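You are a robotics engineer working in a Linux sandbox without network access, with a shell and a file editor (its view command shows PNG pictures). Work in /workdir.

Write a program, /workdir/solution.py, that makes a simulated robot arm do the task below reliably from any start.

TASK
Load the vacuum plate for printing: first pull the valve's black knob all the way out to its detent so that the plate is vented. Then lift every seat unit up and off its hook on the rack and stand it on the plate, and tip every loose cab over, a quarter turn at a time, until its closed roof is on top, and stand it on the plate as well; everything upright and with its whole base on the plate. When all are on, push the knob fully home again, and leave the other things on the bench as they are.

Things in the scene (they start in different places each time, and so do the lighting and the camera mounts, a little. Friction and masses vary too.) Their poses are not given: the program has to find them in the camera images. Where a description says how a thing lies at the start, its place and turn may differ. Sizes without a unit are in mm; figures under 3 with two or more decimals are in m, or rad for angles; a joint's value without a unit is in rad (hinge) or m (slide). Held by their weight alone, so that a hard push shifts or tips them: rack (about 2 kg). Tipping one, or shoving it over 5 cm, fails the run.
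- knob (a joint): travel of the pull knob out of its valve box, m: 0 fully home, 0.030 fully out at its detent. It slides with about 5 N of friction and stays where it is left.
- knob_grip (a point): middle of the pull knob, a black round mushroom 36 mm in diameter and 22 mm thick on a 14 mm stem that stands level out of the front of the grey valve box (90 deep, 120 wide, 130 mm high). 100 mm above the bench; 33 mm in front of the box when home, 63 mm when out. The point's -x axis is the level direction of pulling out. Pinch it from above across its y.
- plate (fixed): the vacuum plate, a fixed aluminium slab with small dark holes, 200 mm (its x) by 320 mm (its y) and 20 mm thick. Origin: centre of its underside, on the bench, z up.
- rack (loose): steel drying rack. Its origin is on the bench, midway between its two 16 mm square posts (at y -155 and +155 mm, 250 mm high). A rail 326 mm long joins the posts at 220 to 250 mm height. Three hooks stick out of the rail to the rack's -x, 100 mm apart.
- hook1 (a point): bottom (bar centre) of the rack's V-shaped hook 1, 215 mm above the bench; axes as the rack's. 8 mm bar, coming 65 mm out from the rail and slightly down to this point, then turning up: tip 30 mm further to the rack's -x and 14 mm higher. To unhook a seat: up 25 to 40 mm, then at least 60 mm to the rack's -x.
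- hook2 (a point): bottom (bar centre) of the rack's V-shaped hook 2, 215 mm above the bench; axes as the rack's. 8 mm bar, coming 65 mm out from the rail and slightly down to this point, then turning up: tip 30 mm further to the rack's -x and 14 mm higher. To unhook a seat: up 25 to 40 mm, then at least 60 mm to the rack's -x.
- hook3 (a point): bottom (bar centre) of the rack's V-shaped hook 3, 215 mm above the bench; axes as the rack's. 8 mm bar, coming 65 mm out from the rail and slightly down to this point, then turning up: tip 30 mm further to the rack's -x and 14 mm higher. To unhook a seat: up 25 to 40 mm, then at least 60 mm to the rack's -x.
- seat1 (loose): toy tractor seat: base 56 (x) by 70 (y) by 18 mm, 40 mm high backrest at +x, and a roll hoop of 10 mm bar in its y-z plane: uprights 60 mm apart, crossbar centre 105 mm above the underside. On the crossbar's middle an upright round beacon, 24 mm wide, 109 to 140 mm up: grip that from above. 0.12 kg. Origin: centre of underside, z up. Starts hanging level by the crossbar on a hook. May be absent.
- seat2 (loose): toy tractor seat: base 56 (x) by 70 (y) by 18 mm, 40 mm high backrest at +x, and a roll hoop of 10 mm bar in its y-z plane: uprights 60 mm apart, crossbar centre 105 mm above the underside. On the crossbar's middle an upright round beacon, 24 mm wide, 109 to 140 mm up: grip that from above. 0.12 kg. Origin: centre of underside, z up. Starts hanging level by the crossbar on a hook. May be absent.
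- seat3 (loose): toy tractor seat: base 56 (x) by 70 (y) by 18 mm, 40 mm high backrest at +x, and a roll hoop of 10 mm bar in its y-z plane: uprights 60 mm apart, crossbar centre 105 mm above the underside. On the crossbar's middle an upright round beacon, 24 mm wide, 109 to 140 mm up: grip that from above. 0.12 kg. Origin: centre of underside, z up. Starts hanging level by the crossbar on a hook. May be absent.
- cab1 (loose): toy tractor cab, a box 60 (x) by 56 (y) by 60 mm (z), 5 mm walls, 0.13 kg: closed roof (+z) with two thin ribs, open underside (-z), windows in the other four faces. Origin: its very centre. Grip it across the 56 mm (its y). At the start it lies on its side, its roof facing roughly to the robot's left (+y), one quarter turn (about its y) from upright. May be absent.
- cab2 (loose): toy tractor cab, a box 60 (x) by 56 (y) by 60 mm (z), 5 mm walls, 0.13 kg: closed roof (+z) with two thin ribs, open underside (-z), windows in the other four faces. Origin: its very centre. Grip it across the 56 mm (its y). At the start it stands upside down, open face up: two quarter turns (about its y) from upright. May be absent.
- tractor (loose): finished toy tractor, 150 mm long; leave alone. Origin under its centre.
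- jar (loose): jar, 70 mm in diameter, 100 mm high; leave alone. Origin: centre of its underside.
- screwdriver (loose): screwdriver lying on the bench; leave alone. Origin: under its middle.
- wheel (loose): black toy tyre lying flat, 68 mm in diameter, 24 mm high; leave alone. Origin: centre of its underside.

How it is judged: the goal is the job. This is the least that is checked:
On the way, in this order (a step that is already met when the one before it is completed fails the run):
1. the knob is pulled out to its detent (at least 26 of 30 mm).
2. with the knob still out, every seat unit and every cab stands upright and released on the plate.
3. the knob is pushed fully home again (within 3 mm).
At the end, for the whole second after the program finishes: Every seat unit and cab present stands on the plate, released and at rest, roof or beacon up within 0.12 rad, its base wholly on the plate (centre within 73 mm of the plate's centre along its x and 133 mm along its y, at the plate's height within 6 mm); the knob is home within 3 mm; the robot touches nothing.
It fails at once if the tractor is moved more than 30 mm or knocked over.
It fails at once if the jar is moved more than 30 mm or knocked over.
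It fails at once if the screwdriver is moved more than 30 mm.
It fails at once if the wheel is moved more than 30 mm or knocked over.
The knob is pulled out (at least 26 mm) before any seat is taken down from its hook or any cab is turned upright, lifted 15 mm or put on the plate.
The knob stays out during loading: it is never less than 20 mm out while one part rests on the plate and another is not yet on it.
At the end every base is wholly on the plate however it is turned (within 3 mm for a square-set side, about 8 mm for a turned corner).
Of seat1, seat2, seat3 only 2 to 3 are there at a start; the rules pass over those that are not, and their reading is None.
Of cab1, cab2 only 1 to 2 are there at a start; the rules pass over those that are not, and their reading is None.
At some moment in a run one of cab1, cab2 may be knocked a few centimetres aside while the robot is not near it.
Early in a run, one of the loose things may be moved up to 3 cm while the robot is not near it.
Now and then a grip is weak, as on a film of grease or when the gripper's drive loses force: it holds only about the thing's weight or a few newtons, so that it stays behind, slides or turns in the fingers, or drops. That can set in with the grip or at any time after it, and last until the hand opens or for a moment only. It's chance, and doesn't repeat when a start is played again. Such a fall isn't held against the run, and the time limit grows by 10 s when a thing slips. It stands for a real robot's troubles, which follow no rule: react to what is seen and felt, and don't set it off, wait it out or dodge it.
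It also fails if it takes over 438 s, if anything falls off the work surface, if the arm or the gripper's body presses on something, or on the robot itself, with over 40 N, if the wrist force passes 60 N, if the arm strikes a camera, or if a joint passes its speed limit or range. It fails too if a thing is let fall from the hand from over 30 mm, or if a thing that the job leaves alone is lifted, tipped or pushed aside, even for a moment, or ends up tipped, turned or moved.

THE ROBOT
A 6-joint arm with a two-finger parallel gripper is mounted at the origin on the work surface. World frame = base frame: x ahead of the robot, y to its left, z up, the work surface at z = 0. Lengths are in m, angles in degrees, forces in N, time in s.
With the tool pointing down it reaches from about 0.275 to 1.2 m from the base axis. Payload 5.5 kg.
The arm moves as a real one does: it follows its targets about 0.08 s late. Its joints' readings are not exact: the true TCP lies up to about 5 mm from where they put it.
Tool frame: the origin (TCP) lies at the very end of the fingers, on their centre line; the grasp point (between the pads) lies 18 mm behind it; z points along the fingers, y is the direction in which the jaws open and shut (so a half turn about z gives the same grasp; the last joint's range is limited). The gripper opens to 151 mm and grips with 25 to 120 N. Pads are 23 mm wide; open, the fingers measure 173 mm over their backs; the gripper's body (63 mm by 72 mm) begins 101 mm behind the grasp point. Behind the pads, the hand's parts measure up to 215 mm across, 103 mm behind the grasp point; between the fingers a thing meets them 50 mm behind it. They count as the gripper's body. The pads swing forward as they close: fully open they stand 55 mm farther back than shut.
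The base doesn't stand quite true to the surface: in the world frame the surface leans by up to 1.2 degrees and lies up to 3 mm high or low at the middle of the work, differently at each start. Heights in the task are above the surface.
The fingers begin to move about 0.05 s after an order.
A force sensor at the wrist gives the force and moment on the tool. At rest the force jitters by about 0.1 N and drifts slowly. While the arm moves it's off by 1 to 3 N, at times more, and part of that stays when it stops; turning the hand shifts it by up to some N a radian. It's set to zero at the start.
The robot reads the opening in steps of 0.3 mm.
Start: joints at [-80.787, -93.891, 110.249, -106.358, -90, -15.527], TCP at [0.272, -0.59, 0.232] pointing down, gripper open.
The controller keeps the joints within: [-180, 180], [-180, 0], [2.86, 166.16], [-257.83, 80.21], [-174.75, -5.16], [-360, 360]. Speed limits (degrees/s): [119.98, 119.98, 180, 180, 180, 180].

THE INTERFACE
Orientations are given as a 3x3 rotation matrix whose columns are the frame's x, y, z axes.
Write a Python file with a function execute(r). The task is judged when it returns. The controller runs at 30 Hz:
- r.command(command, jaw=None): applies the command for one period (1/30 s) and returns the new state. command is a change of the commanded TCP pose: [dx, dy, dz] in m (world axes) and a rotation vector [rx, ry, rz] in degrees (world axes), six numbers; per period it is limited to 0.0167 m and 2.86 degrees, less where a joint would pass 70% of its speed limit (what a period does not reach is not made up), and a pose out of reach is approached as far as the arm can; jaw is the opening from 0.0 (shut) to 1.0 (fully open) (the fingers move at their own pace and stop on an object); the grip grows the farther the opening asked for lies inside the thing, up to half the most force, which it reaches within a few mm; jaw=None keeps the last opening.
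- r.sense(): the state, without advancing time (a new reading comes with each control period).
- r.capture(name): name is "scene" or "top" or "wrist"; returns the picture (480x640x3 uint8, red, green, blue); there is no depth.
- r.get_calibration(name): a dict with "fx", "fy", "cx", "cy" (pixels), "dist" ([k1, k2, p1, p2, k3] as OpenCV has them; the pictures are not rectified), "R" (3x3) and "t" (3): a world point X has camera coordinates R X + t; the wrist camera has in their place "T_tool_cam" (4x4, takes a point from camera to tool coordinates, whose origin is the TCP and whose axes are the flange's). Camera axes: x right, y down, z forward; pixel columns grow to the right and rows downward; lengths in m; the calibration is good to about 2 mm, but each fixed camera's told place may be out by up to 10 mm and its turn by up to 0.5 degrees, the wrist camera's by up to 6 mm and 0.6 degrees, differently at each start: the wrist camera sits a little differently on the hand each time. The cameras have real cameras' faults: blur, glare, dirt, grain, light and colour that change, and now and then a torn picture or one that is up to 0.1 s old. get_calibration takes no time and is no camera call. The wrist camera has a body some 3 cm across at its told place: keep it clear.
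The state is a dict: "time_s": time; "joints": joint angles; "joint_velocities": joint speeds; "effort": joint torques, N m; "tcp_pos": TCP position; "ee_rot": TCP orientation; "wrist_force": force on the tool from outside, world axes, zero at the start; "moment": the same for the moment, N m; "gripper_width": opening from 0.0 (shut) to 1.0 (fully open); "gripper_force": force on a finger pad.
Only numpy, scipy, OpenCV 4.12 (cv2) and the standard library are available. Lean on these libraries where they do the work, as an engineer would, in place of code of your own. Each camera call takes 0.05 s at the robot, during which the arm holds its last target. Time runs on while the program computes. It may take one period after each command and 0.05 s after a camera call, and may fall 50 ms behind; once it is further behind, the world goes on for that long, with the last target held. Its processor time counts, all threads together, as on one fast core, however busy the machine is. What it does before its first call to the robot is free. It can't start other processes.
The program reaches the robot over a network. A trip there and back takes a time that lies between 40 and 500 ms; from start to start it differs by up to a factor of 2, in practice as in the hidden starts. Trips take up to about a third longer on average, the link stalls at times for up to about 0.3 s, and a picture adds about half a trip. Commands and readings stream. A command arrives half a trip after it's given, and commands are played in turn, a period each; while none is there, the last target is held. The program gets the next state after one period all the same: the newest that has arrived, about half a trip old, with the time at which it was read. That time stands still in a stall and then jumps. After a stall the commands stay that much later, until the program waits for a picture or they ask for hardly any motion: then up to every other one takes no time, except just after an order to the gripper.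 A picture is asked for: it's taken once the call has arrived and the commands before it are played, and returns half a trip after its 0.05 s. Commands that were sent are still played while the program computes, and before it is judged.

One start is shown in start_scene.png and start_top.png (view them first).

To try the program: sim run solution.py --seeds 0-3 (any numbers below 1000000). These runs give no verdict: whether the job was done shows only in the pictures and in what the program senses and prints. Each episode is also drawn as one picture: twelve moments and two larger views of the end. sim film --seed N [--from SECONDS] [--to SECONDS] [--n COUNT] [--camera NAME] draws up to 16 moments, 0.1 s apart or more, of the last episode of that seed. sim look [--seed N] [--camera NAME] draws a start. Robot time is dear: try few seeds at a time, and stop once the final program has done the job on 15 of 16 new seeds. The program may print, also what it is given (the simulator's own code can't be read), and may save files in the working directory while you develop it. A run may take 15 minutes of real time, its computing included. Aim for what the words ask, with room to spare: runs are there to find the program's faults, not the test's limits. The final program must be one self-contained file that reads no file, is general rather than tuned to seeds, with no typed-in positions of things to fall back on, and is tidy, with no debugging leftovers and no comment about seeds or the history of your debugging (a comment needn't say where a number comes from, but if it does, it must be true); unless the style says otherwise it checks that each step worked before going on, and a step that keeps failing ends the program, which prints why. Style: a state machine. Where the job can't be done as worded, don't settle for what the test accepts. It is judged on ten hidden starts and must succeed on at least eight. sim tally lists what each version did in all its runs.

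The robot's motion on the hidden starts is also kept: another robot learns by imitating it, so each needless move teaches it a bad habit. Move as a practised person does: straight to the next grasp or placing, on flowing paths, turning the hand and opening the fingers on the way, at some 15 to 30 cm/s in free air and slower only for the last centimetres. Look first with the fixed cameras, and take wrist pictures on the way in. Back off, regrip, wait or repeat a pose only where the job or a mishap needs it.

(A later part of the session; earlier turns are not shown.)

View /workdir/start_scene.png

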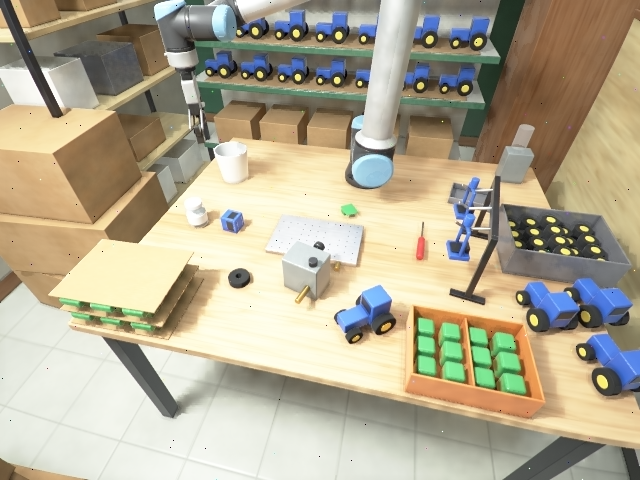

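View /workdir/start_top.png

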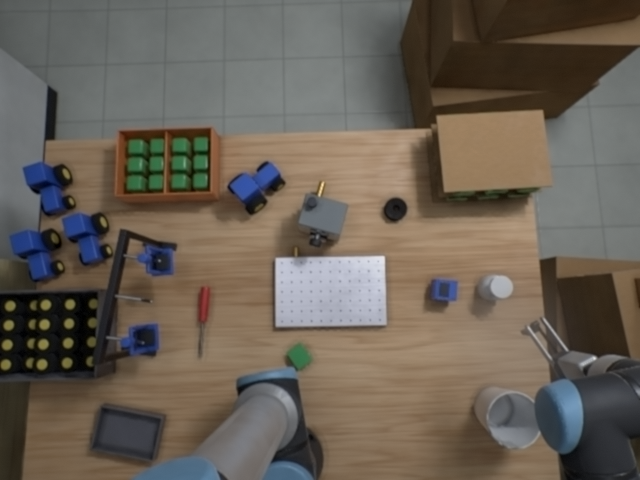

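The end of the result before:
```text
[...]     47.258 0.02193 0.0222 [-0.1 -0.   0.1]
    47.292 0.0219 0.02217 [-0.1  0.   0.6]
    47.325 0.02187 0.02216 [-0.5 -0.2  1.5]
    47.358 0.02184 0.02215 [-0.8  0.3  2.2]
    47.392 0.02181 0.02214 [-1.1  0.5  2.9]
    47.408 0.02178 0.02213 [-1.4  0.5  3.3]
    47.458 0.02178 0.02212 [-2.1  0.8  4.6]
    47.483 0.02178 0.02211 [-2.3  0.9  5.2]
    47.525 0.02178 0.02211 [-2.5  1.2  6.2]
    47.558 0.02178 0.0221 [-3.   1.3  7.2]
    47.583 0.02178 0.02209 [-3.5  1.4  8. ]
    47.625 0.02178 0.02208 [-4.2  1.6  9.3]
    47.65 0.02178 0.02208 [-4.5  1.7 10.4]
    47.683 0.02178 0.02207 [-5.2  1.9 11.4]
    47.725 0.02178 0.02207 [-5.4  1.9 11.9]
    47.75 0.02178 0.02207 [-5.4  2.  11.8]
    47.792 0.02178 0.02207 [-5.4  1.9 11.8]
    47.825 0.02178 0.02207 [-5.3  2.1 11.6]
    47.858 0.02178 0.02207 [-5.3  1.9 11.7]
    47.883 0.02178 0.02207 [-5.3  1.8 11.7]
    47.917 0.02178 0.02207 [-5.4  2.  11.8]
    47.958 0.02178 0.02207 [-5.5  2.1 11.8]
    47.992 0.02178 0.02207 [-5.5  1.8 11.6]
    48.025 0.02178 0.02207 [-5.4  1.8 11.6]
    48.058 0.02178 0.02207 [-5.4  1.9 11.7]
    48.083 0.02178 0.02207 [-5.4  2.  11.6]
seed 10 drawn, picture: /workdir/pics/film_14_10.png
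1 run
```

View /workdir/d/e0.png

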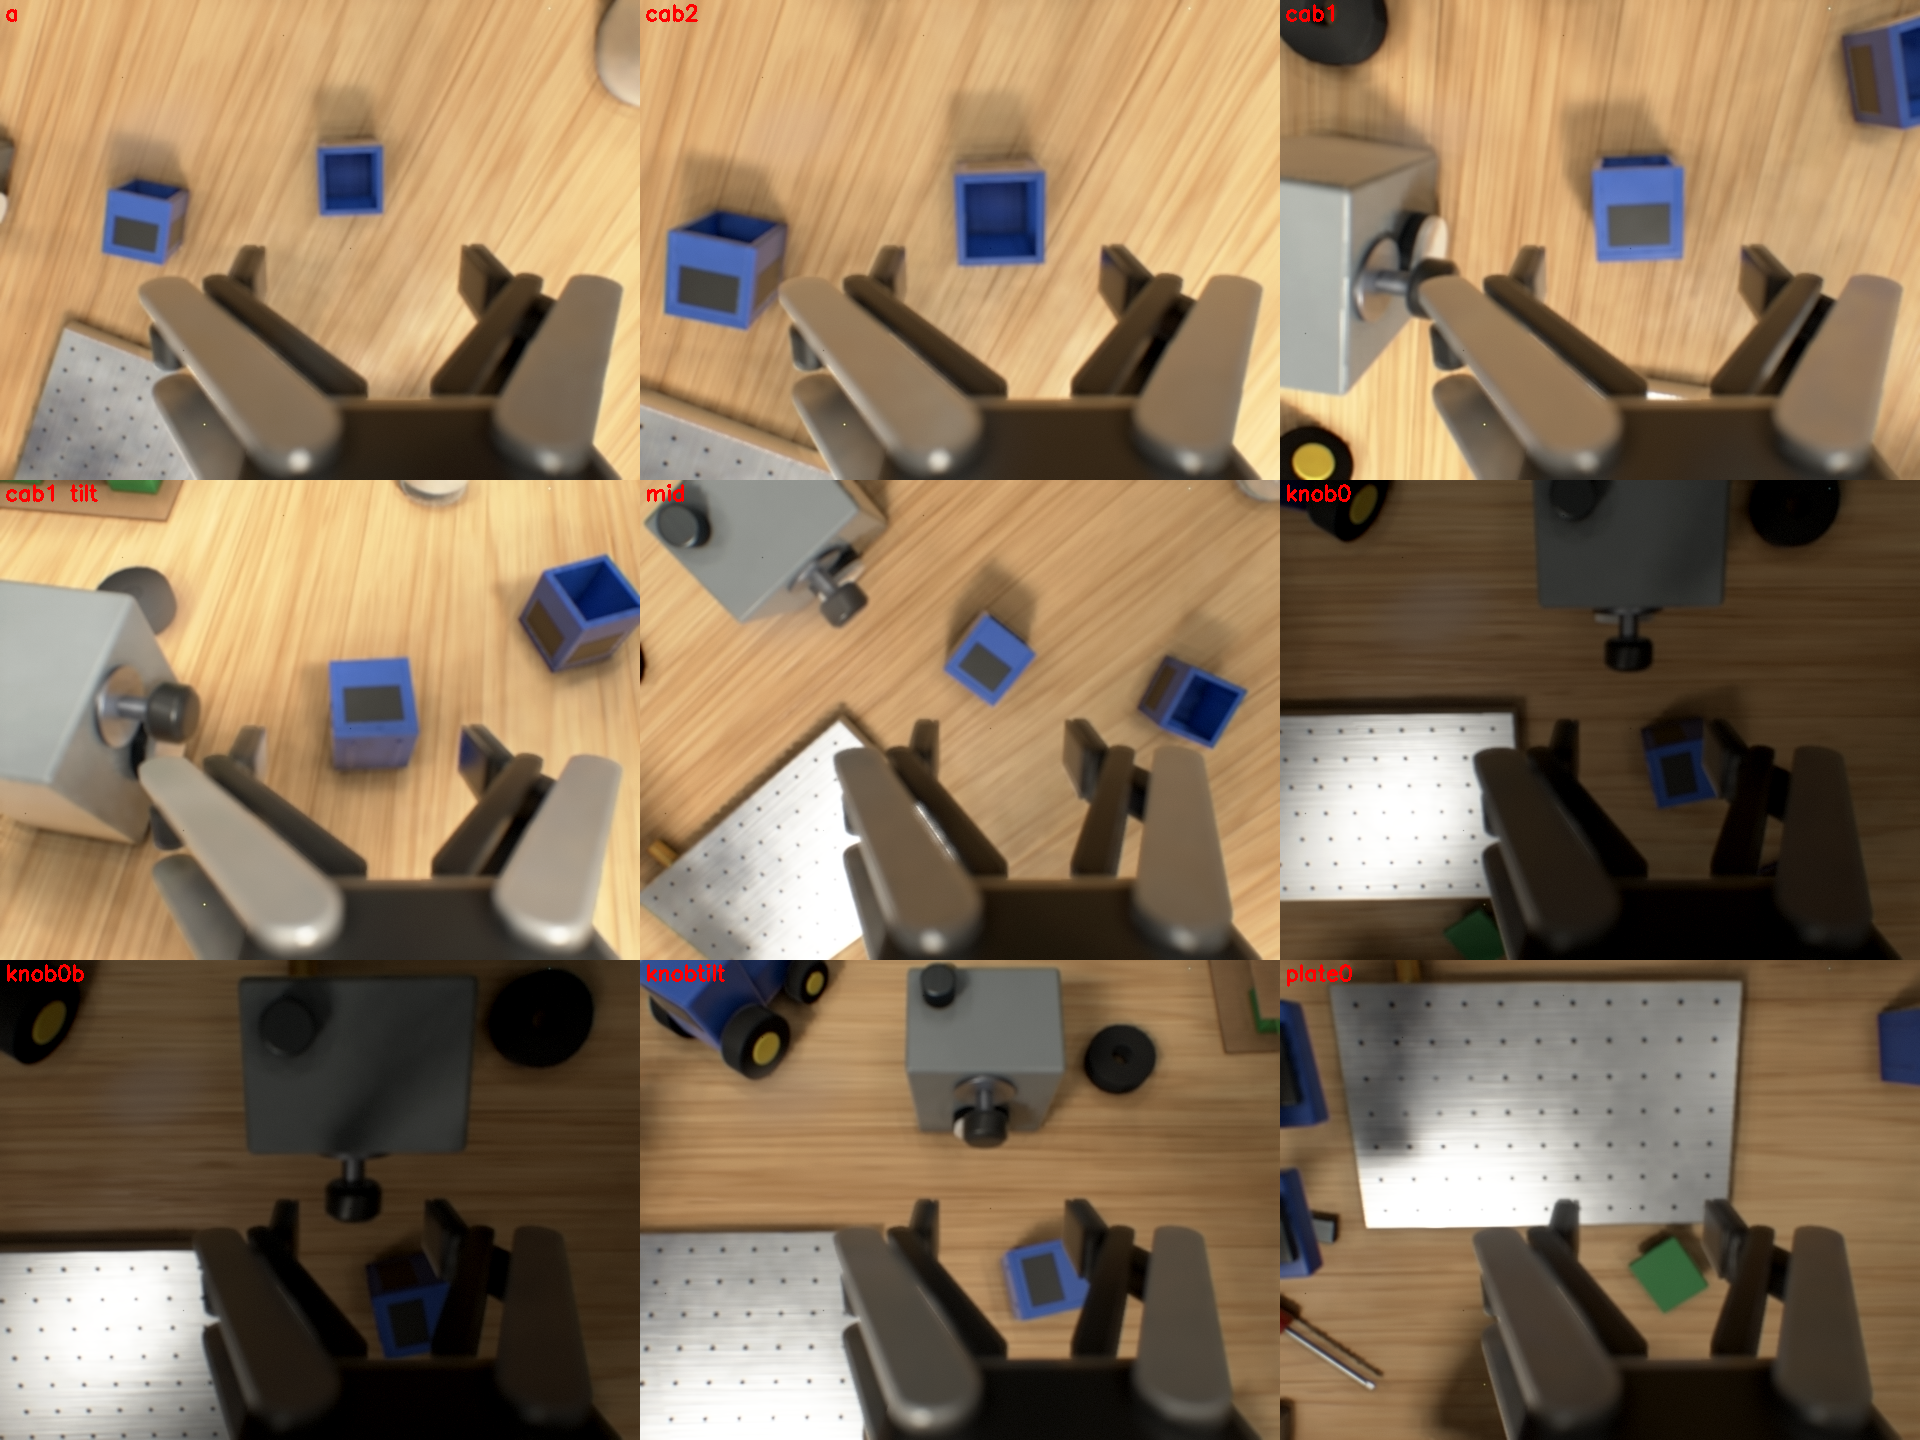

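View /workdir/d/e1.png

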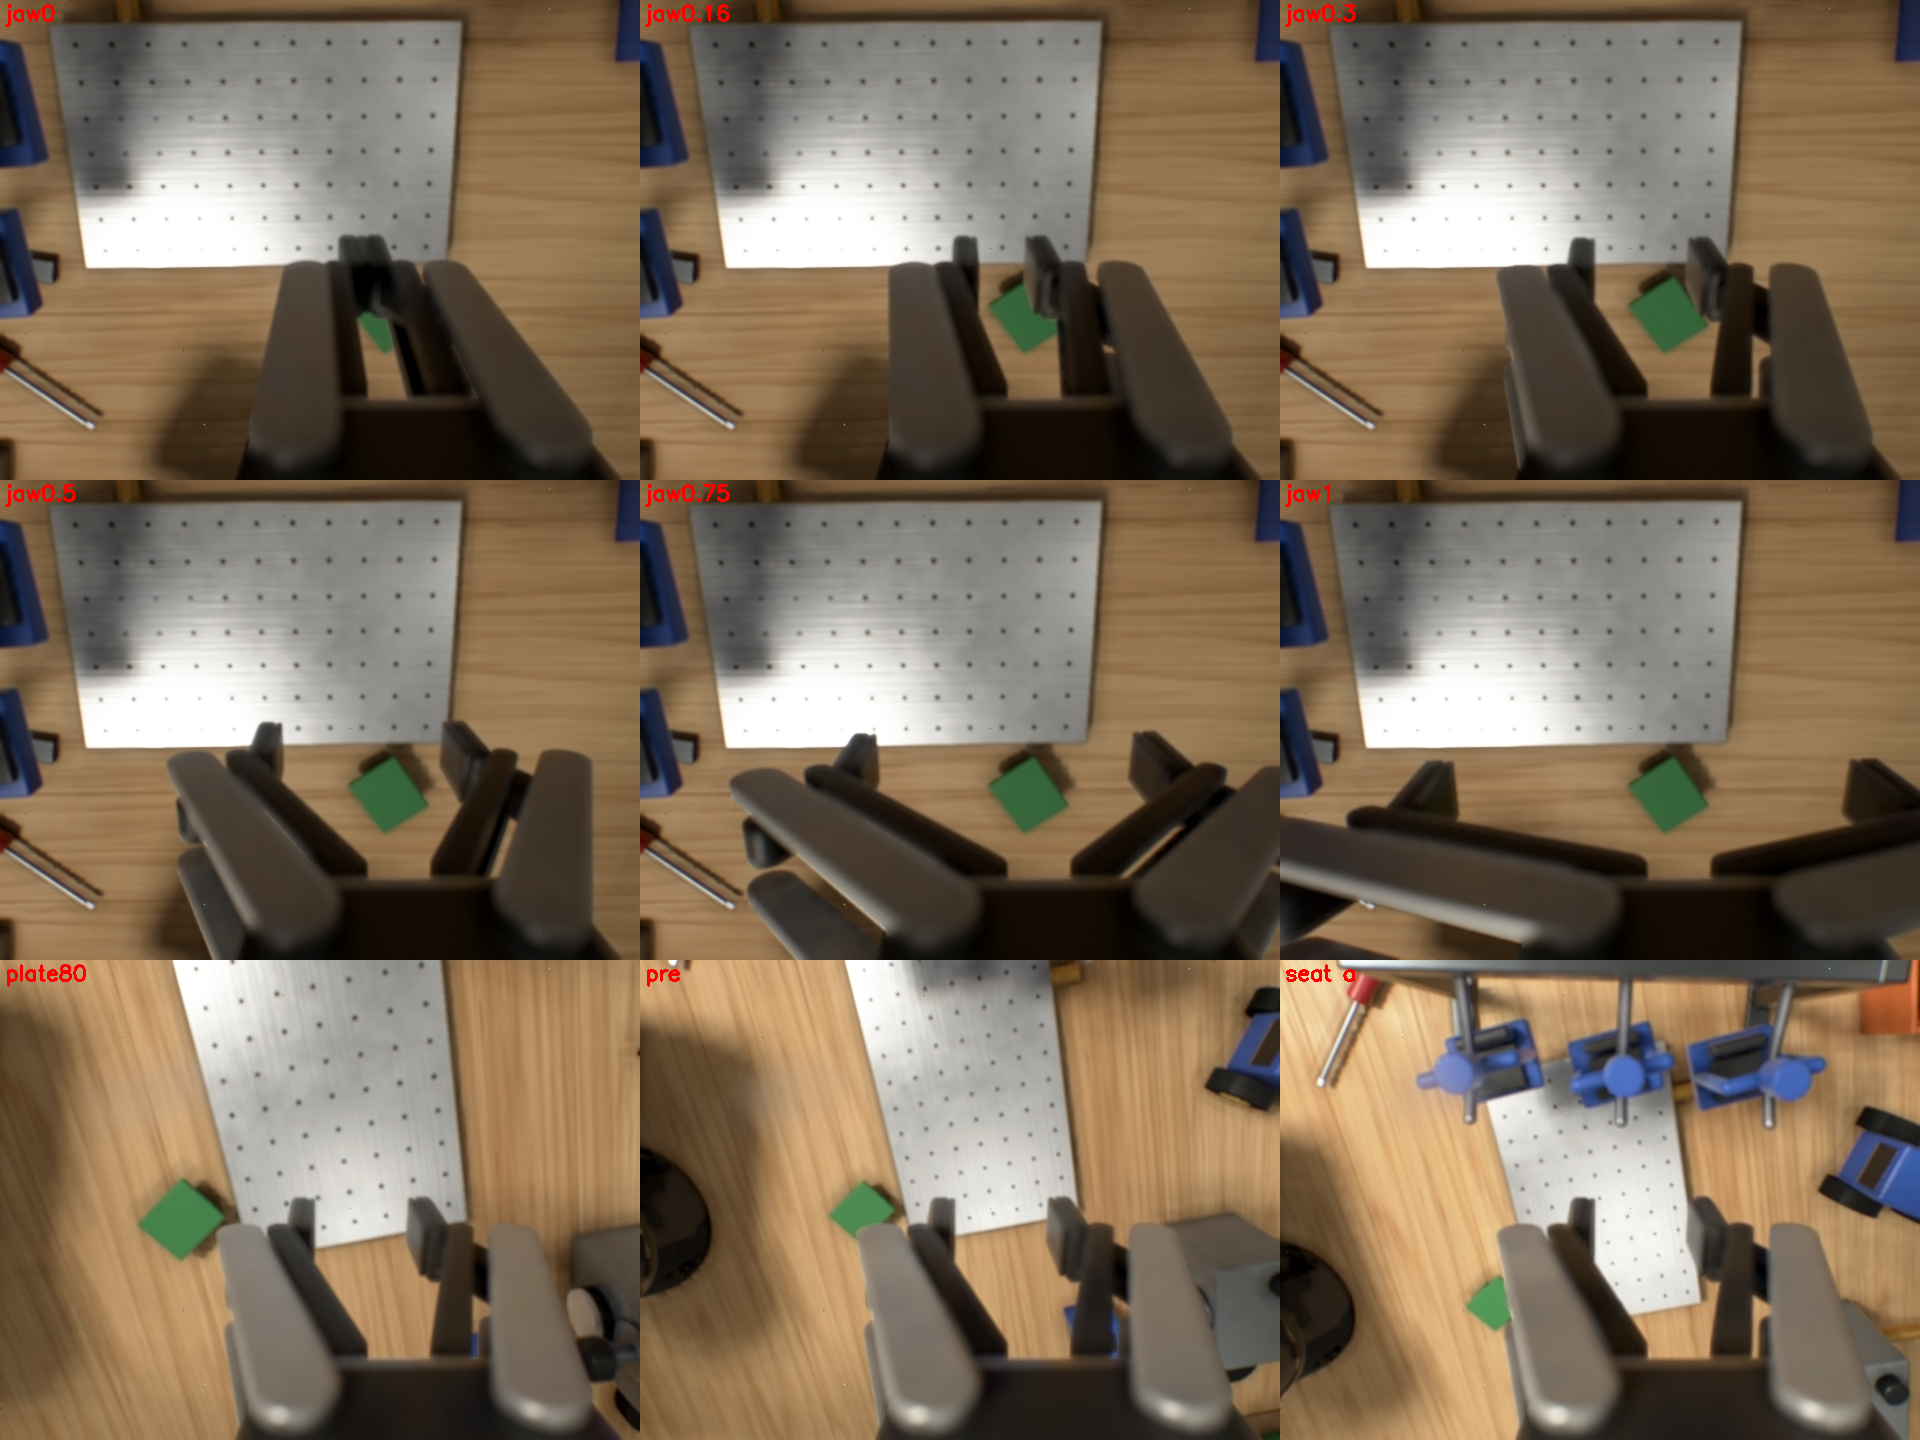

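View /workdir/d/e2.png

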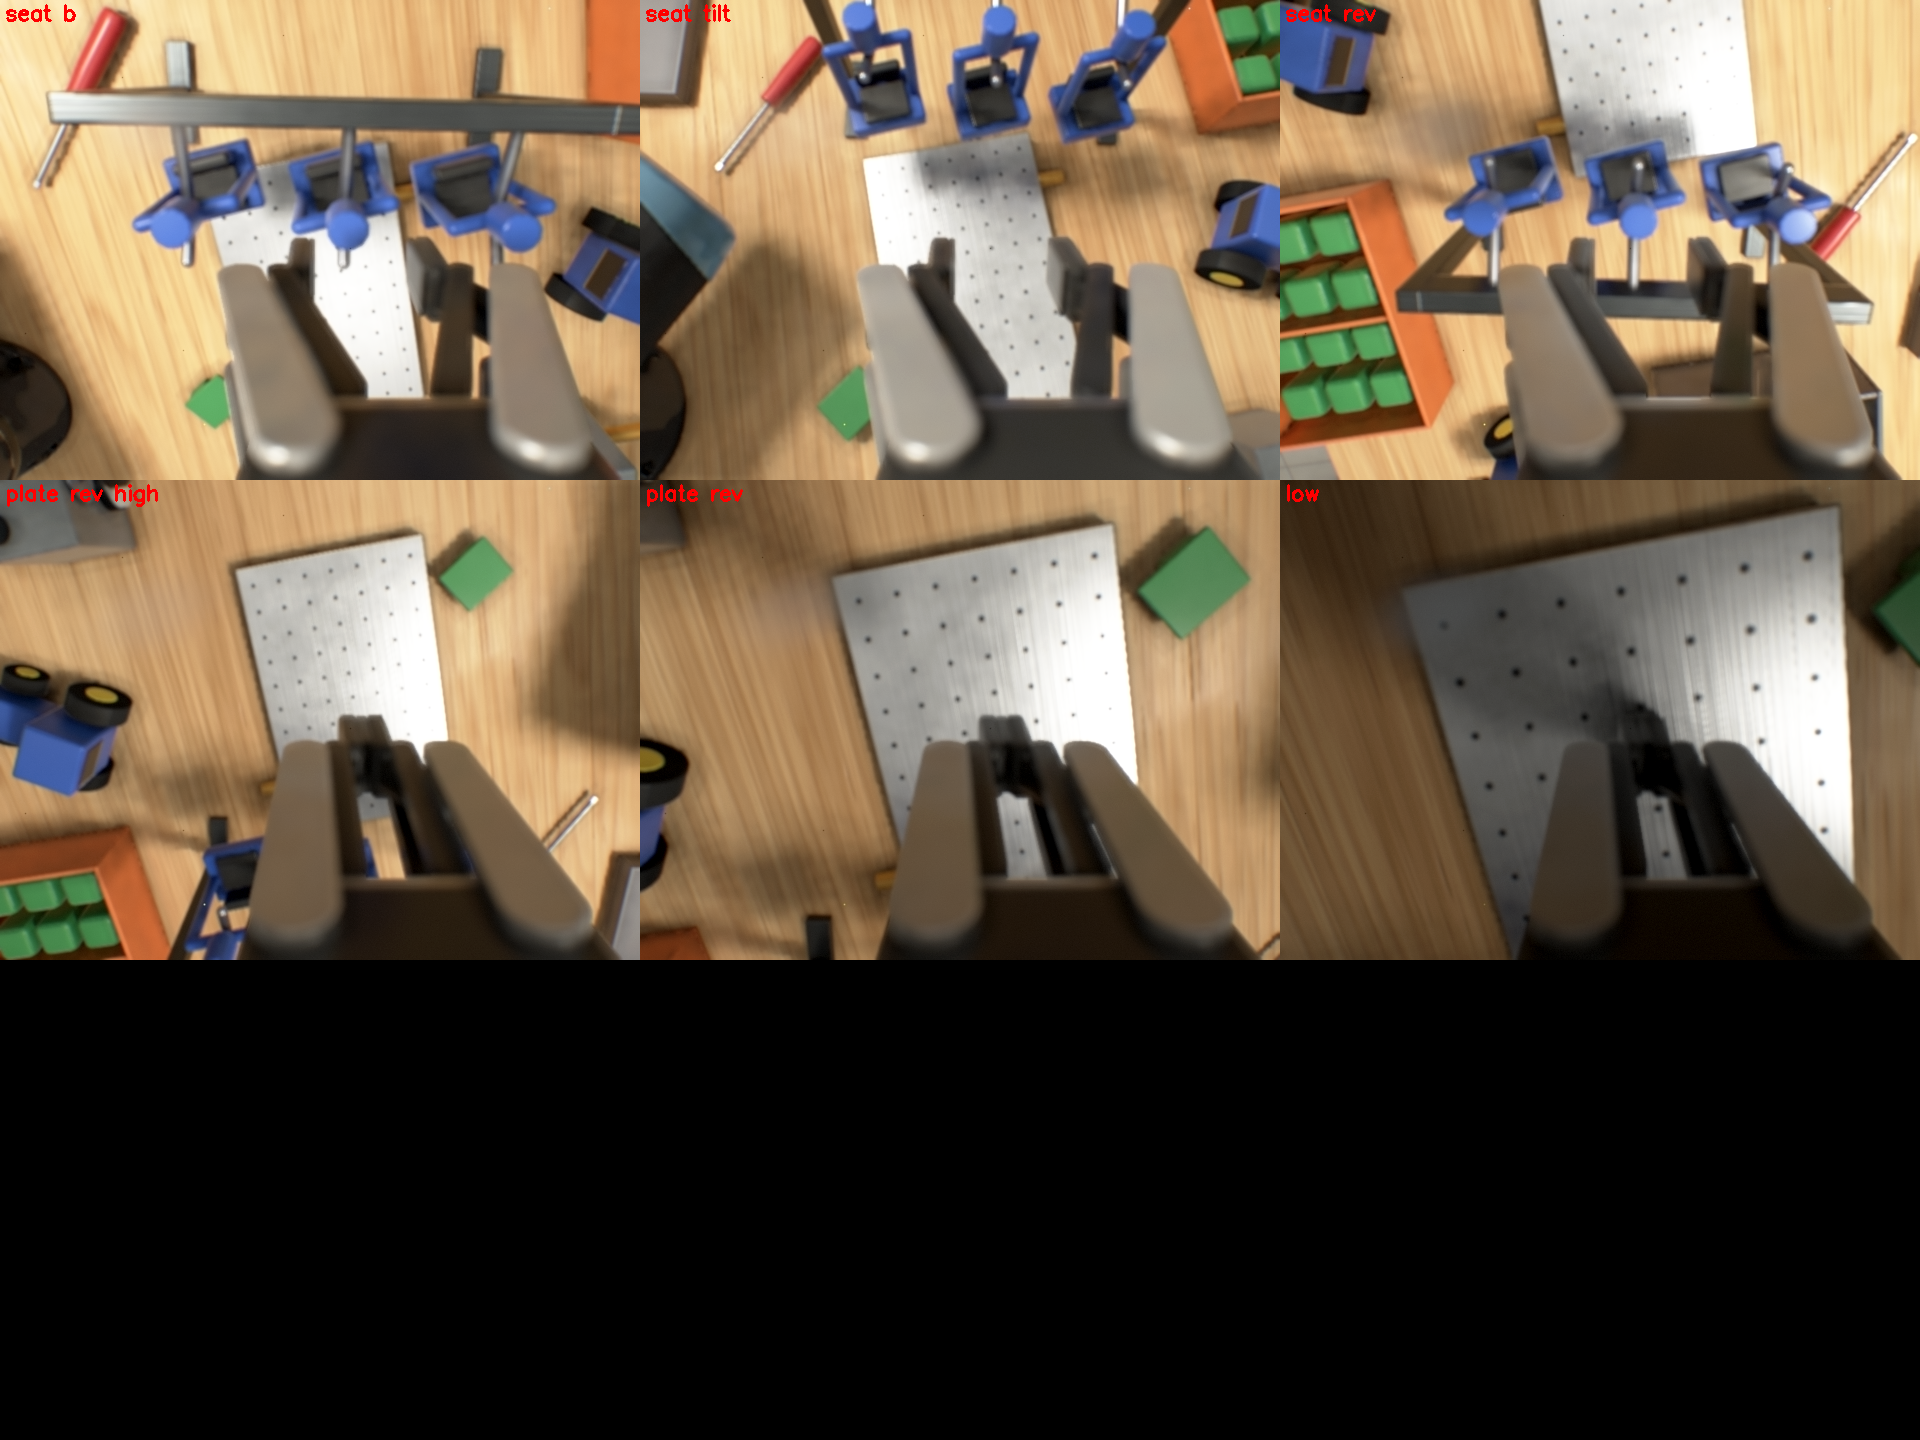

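```bash
cd /workdir; cat > k.py <<'E'
import pickle,cv2,numpy as np
from scipy.optimize import least_squares
from scipy.spatial.transform import Rotation as Ro
cal,pics,log=pickle.load(open('d/ex.pkl','rb'))
S=[l[2] for l in log[::15]]
def fk(q,p):
    d=[p[0],0,0,p[3],p[4],p[5]];a=[0,p[1],p[2],0,0,0];al=np.radians([90,0,0,90,-90,0])
    T=np.eye(4);T[:3,:3]=Ro.from_euler('z',p[6]).as_matrix()
    for i in range(6):
        c,s=np.cos(q[i]),np.sin(q[i]);ca,sa=np.cos(al[i]),np.sin(al[i])
        T=T@np.array([[c,-s*ca,s*sa,a[i]*c],[s,c*ca,-c*sa,a[i]*s],[0,sa,ca,d[i]],[0,0,0,1]])
    T[:3,:3]=T[:3,:3]@Ro.from_euler('z',p[7]).as_matrix()
    return T
def res(p):
    o=[]
    for s in S:
        T=fk(np.radians(s['joints']),p);o+=list(T[:3,3]-s['tcp_pos'])+list(Ro.from_matrix(T[:3,:3].T@s['ee_rot']).as_rotvec())
    return o
for b in (0,np.pi):
  r=least_squares(res,[.18,-.61,-.57,.174,.12,.4,b,0]);print(r.x.round(5),np.abs(r.fun).max())
for n,c,im,s in pics: print(n,s['joints'].round(0))
w=[(l[2]['time_s'],l[2]['gripper_width'],l[1]) for l in log]
i=[k for k,x in enumerate(w) if x[2]==0][0];print(np.round([x[:2] for x in w[i:i+30]],3).tolist())
f=lambda im:cv2.resize(im[:,:,::-1],None,fx=5,fy=5,interpolation=cv2.INTER_CUBIC)
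P={n:im for n,c,im,s in pics}
cv2.imwrite('d/z.png',np.vstack([f(P['plate80'][220:340,200:580]),f(P['seat b'][120:280,190:570]),f(P['cab1 tilt'][170:310,60:440])]))
E
python3 k.py
```

View /workdir/d/z.png

```text
[ 0.181   -0.613   -0.571    0.174    0.12     0.39976 -3.14159 -1.5708 ] 2.3889223932371806e-13
[ 0.181   -0.613   -0.571    0.174    0.12     0.39976  3.14159 -1.5708 ] 7.75609694934566e-16
top [ -81.  -94.  110. -106.  -90.  -16.]
scene [ -81.  -94.  110. -106.  -90.  -16.]
start [ -81.  -94.  110. -106.  -90.  -16.]
a [ -68. -112.  122. -100.  -90.   -3.]
cab2 [ -68. -108.  132. -114.  -90.   -3.]
cab1 [ -45. -102.  128. -116.  -90.   35.]
cab1 tilt [ -10.  -99.  145. -155. -132.   63.]
mid [ -45. -106.  118. -102.  -90.   -5.]
knob0 [ -35.  -98.  116. -107.  -90.  -35.]
knob0b [ -33.  -93.  117. -114.  -90.  -33.]
knobtilt [ -61. -126.  140. -120.  -64.  -57.]
plate0 [ -25. -122.  132. -100.  -90.  -25.]
jaw0 [ -25. -122.  132. -100.  -90.  -25.]
jaw0.16 [ -25. -122.  132. -100.  -90.  -25.]
jaw0.3 [ -25. -122.  132. -100.  -90.  -25.]
jaw0.5 [ -25. -122.  132. -100.  -90.  -25.]
jaw0.75 [ -25. -122.  132. -100.  -90.  -25.]
jaw1 [ -25. -122.  132. -100.  -90.  -25.]
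plate80 [ -24. -118.  130. -102.  -90. -104.]
pre [ -18. -119.  118.  -89.  -90.  -98.]
seat a [  -2. -113.  114.  -92.  -90.  -82.]
seat b [   5. -109.  115.  -96.  -90.  -75.]
seat tilt [ -46. -120.  120.  -71.  -66. -130.]
seat rev [   5. -109.  112.  -93.  -90.  105.]
plate rev high [ -24. -120.  118.  -88.  -90.   76.]
plate rev [ -24. -116.  135. -108.  -90.   76.]
low [ -24. -108.  145. -127.  -90.   76.]
[[17.0, 0.4], [17.042, 0.4], [17.067, 0.4], [17.108, 0.4], [17.142, 0.4], [17.167, 0.4], [17.208, 0.4], [17.233, 0.4], [17.275, 0.383], [17.3, 0.357], [17.333, 0.323], [17.375, 0.278], [17.4, 0.252], [17.442, 0.208], [17.467, 0.182], [17.5, 0.146], [17.542, 0.101], [17.567, 0.076], [17.608, 0.031], [17.642, 0.003], [17.675, 0.0], [17.708, 0.0], [17.733, 0.0], [17.775, 0.0], [17.808, 0.0], [17.833, 0.0], [17.867, 0.0], [17.9, 0.0], [17.942, 0.0], [17.975, 0.0]]
```

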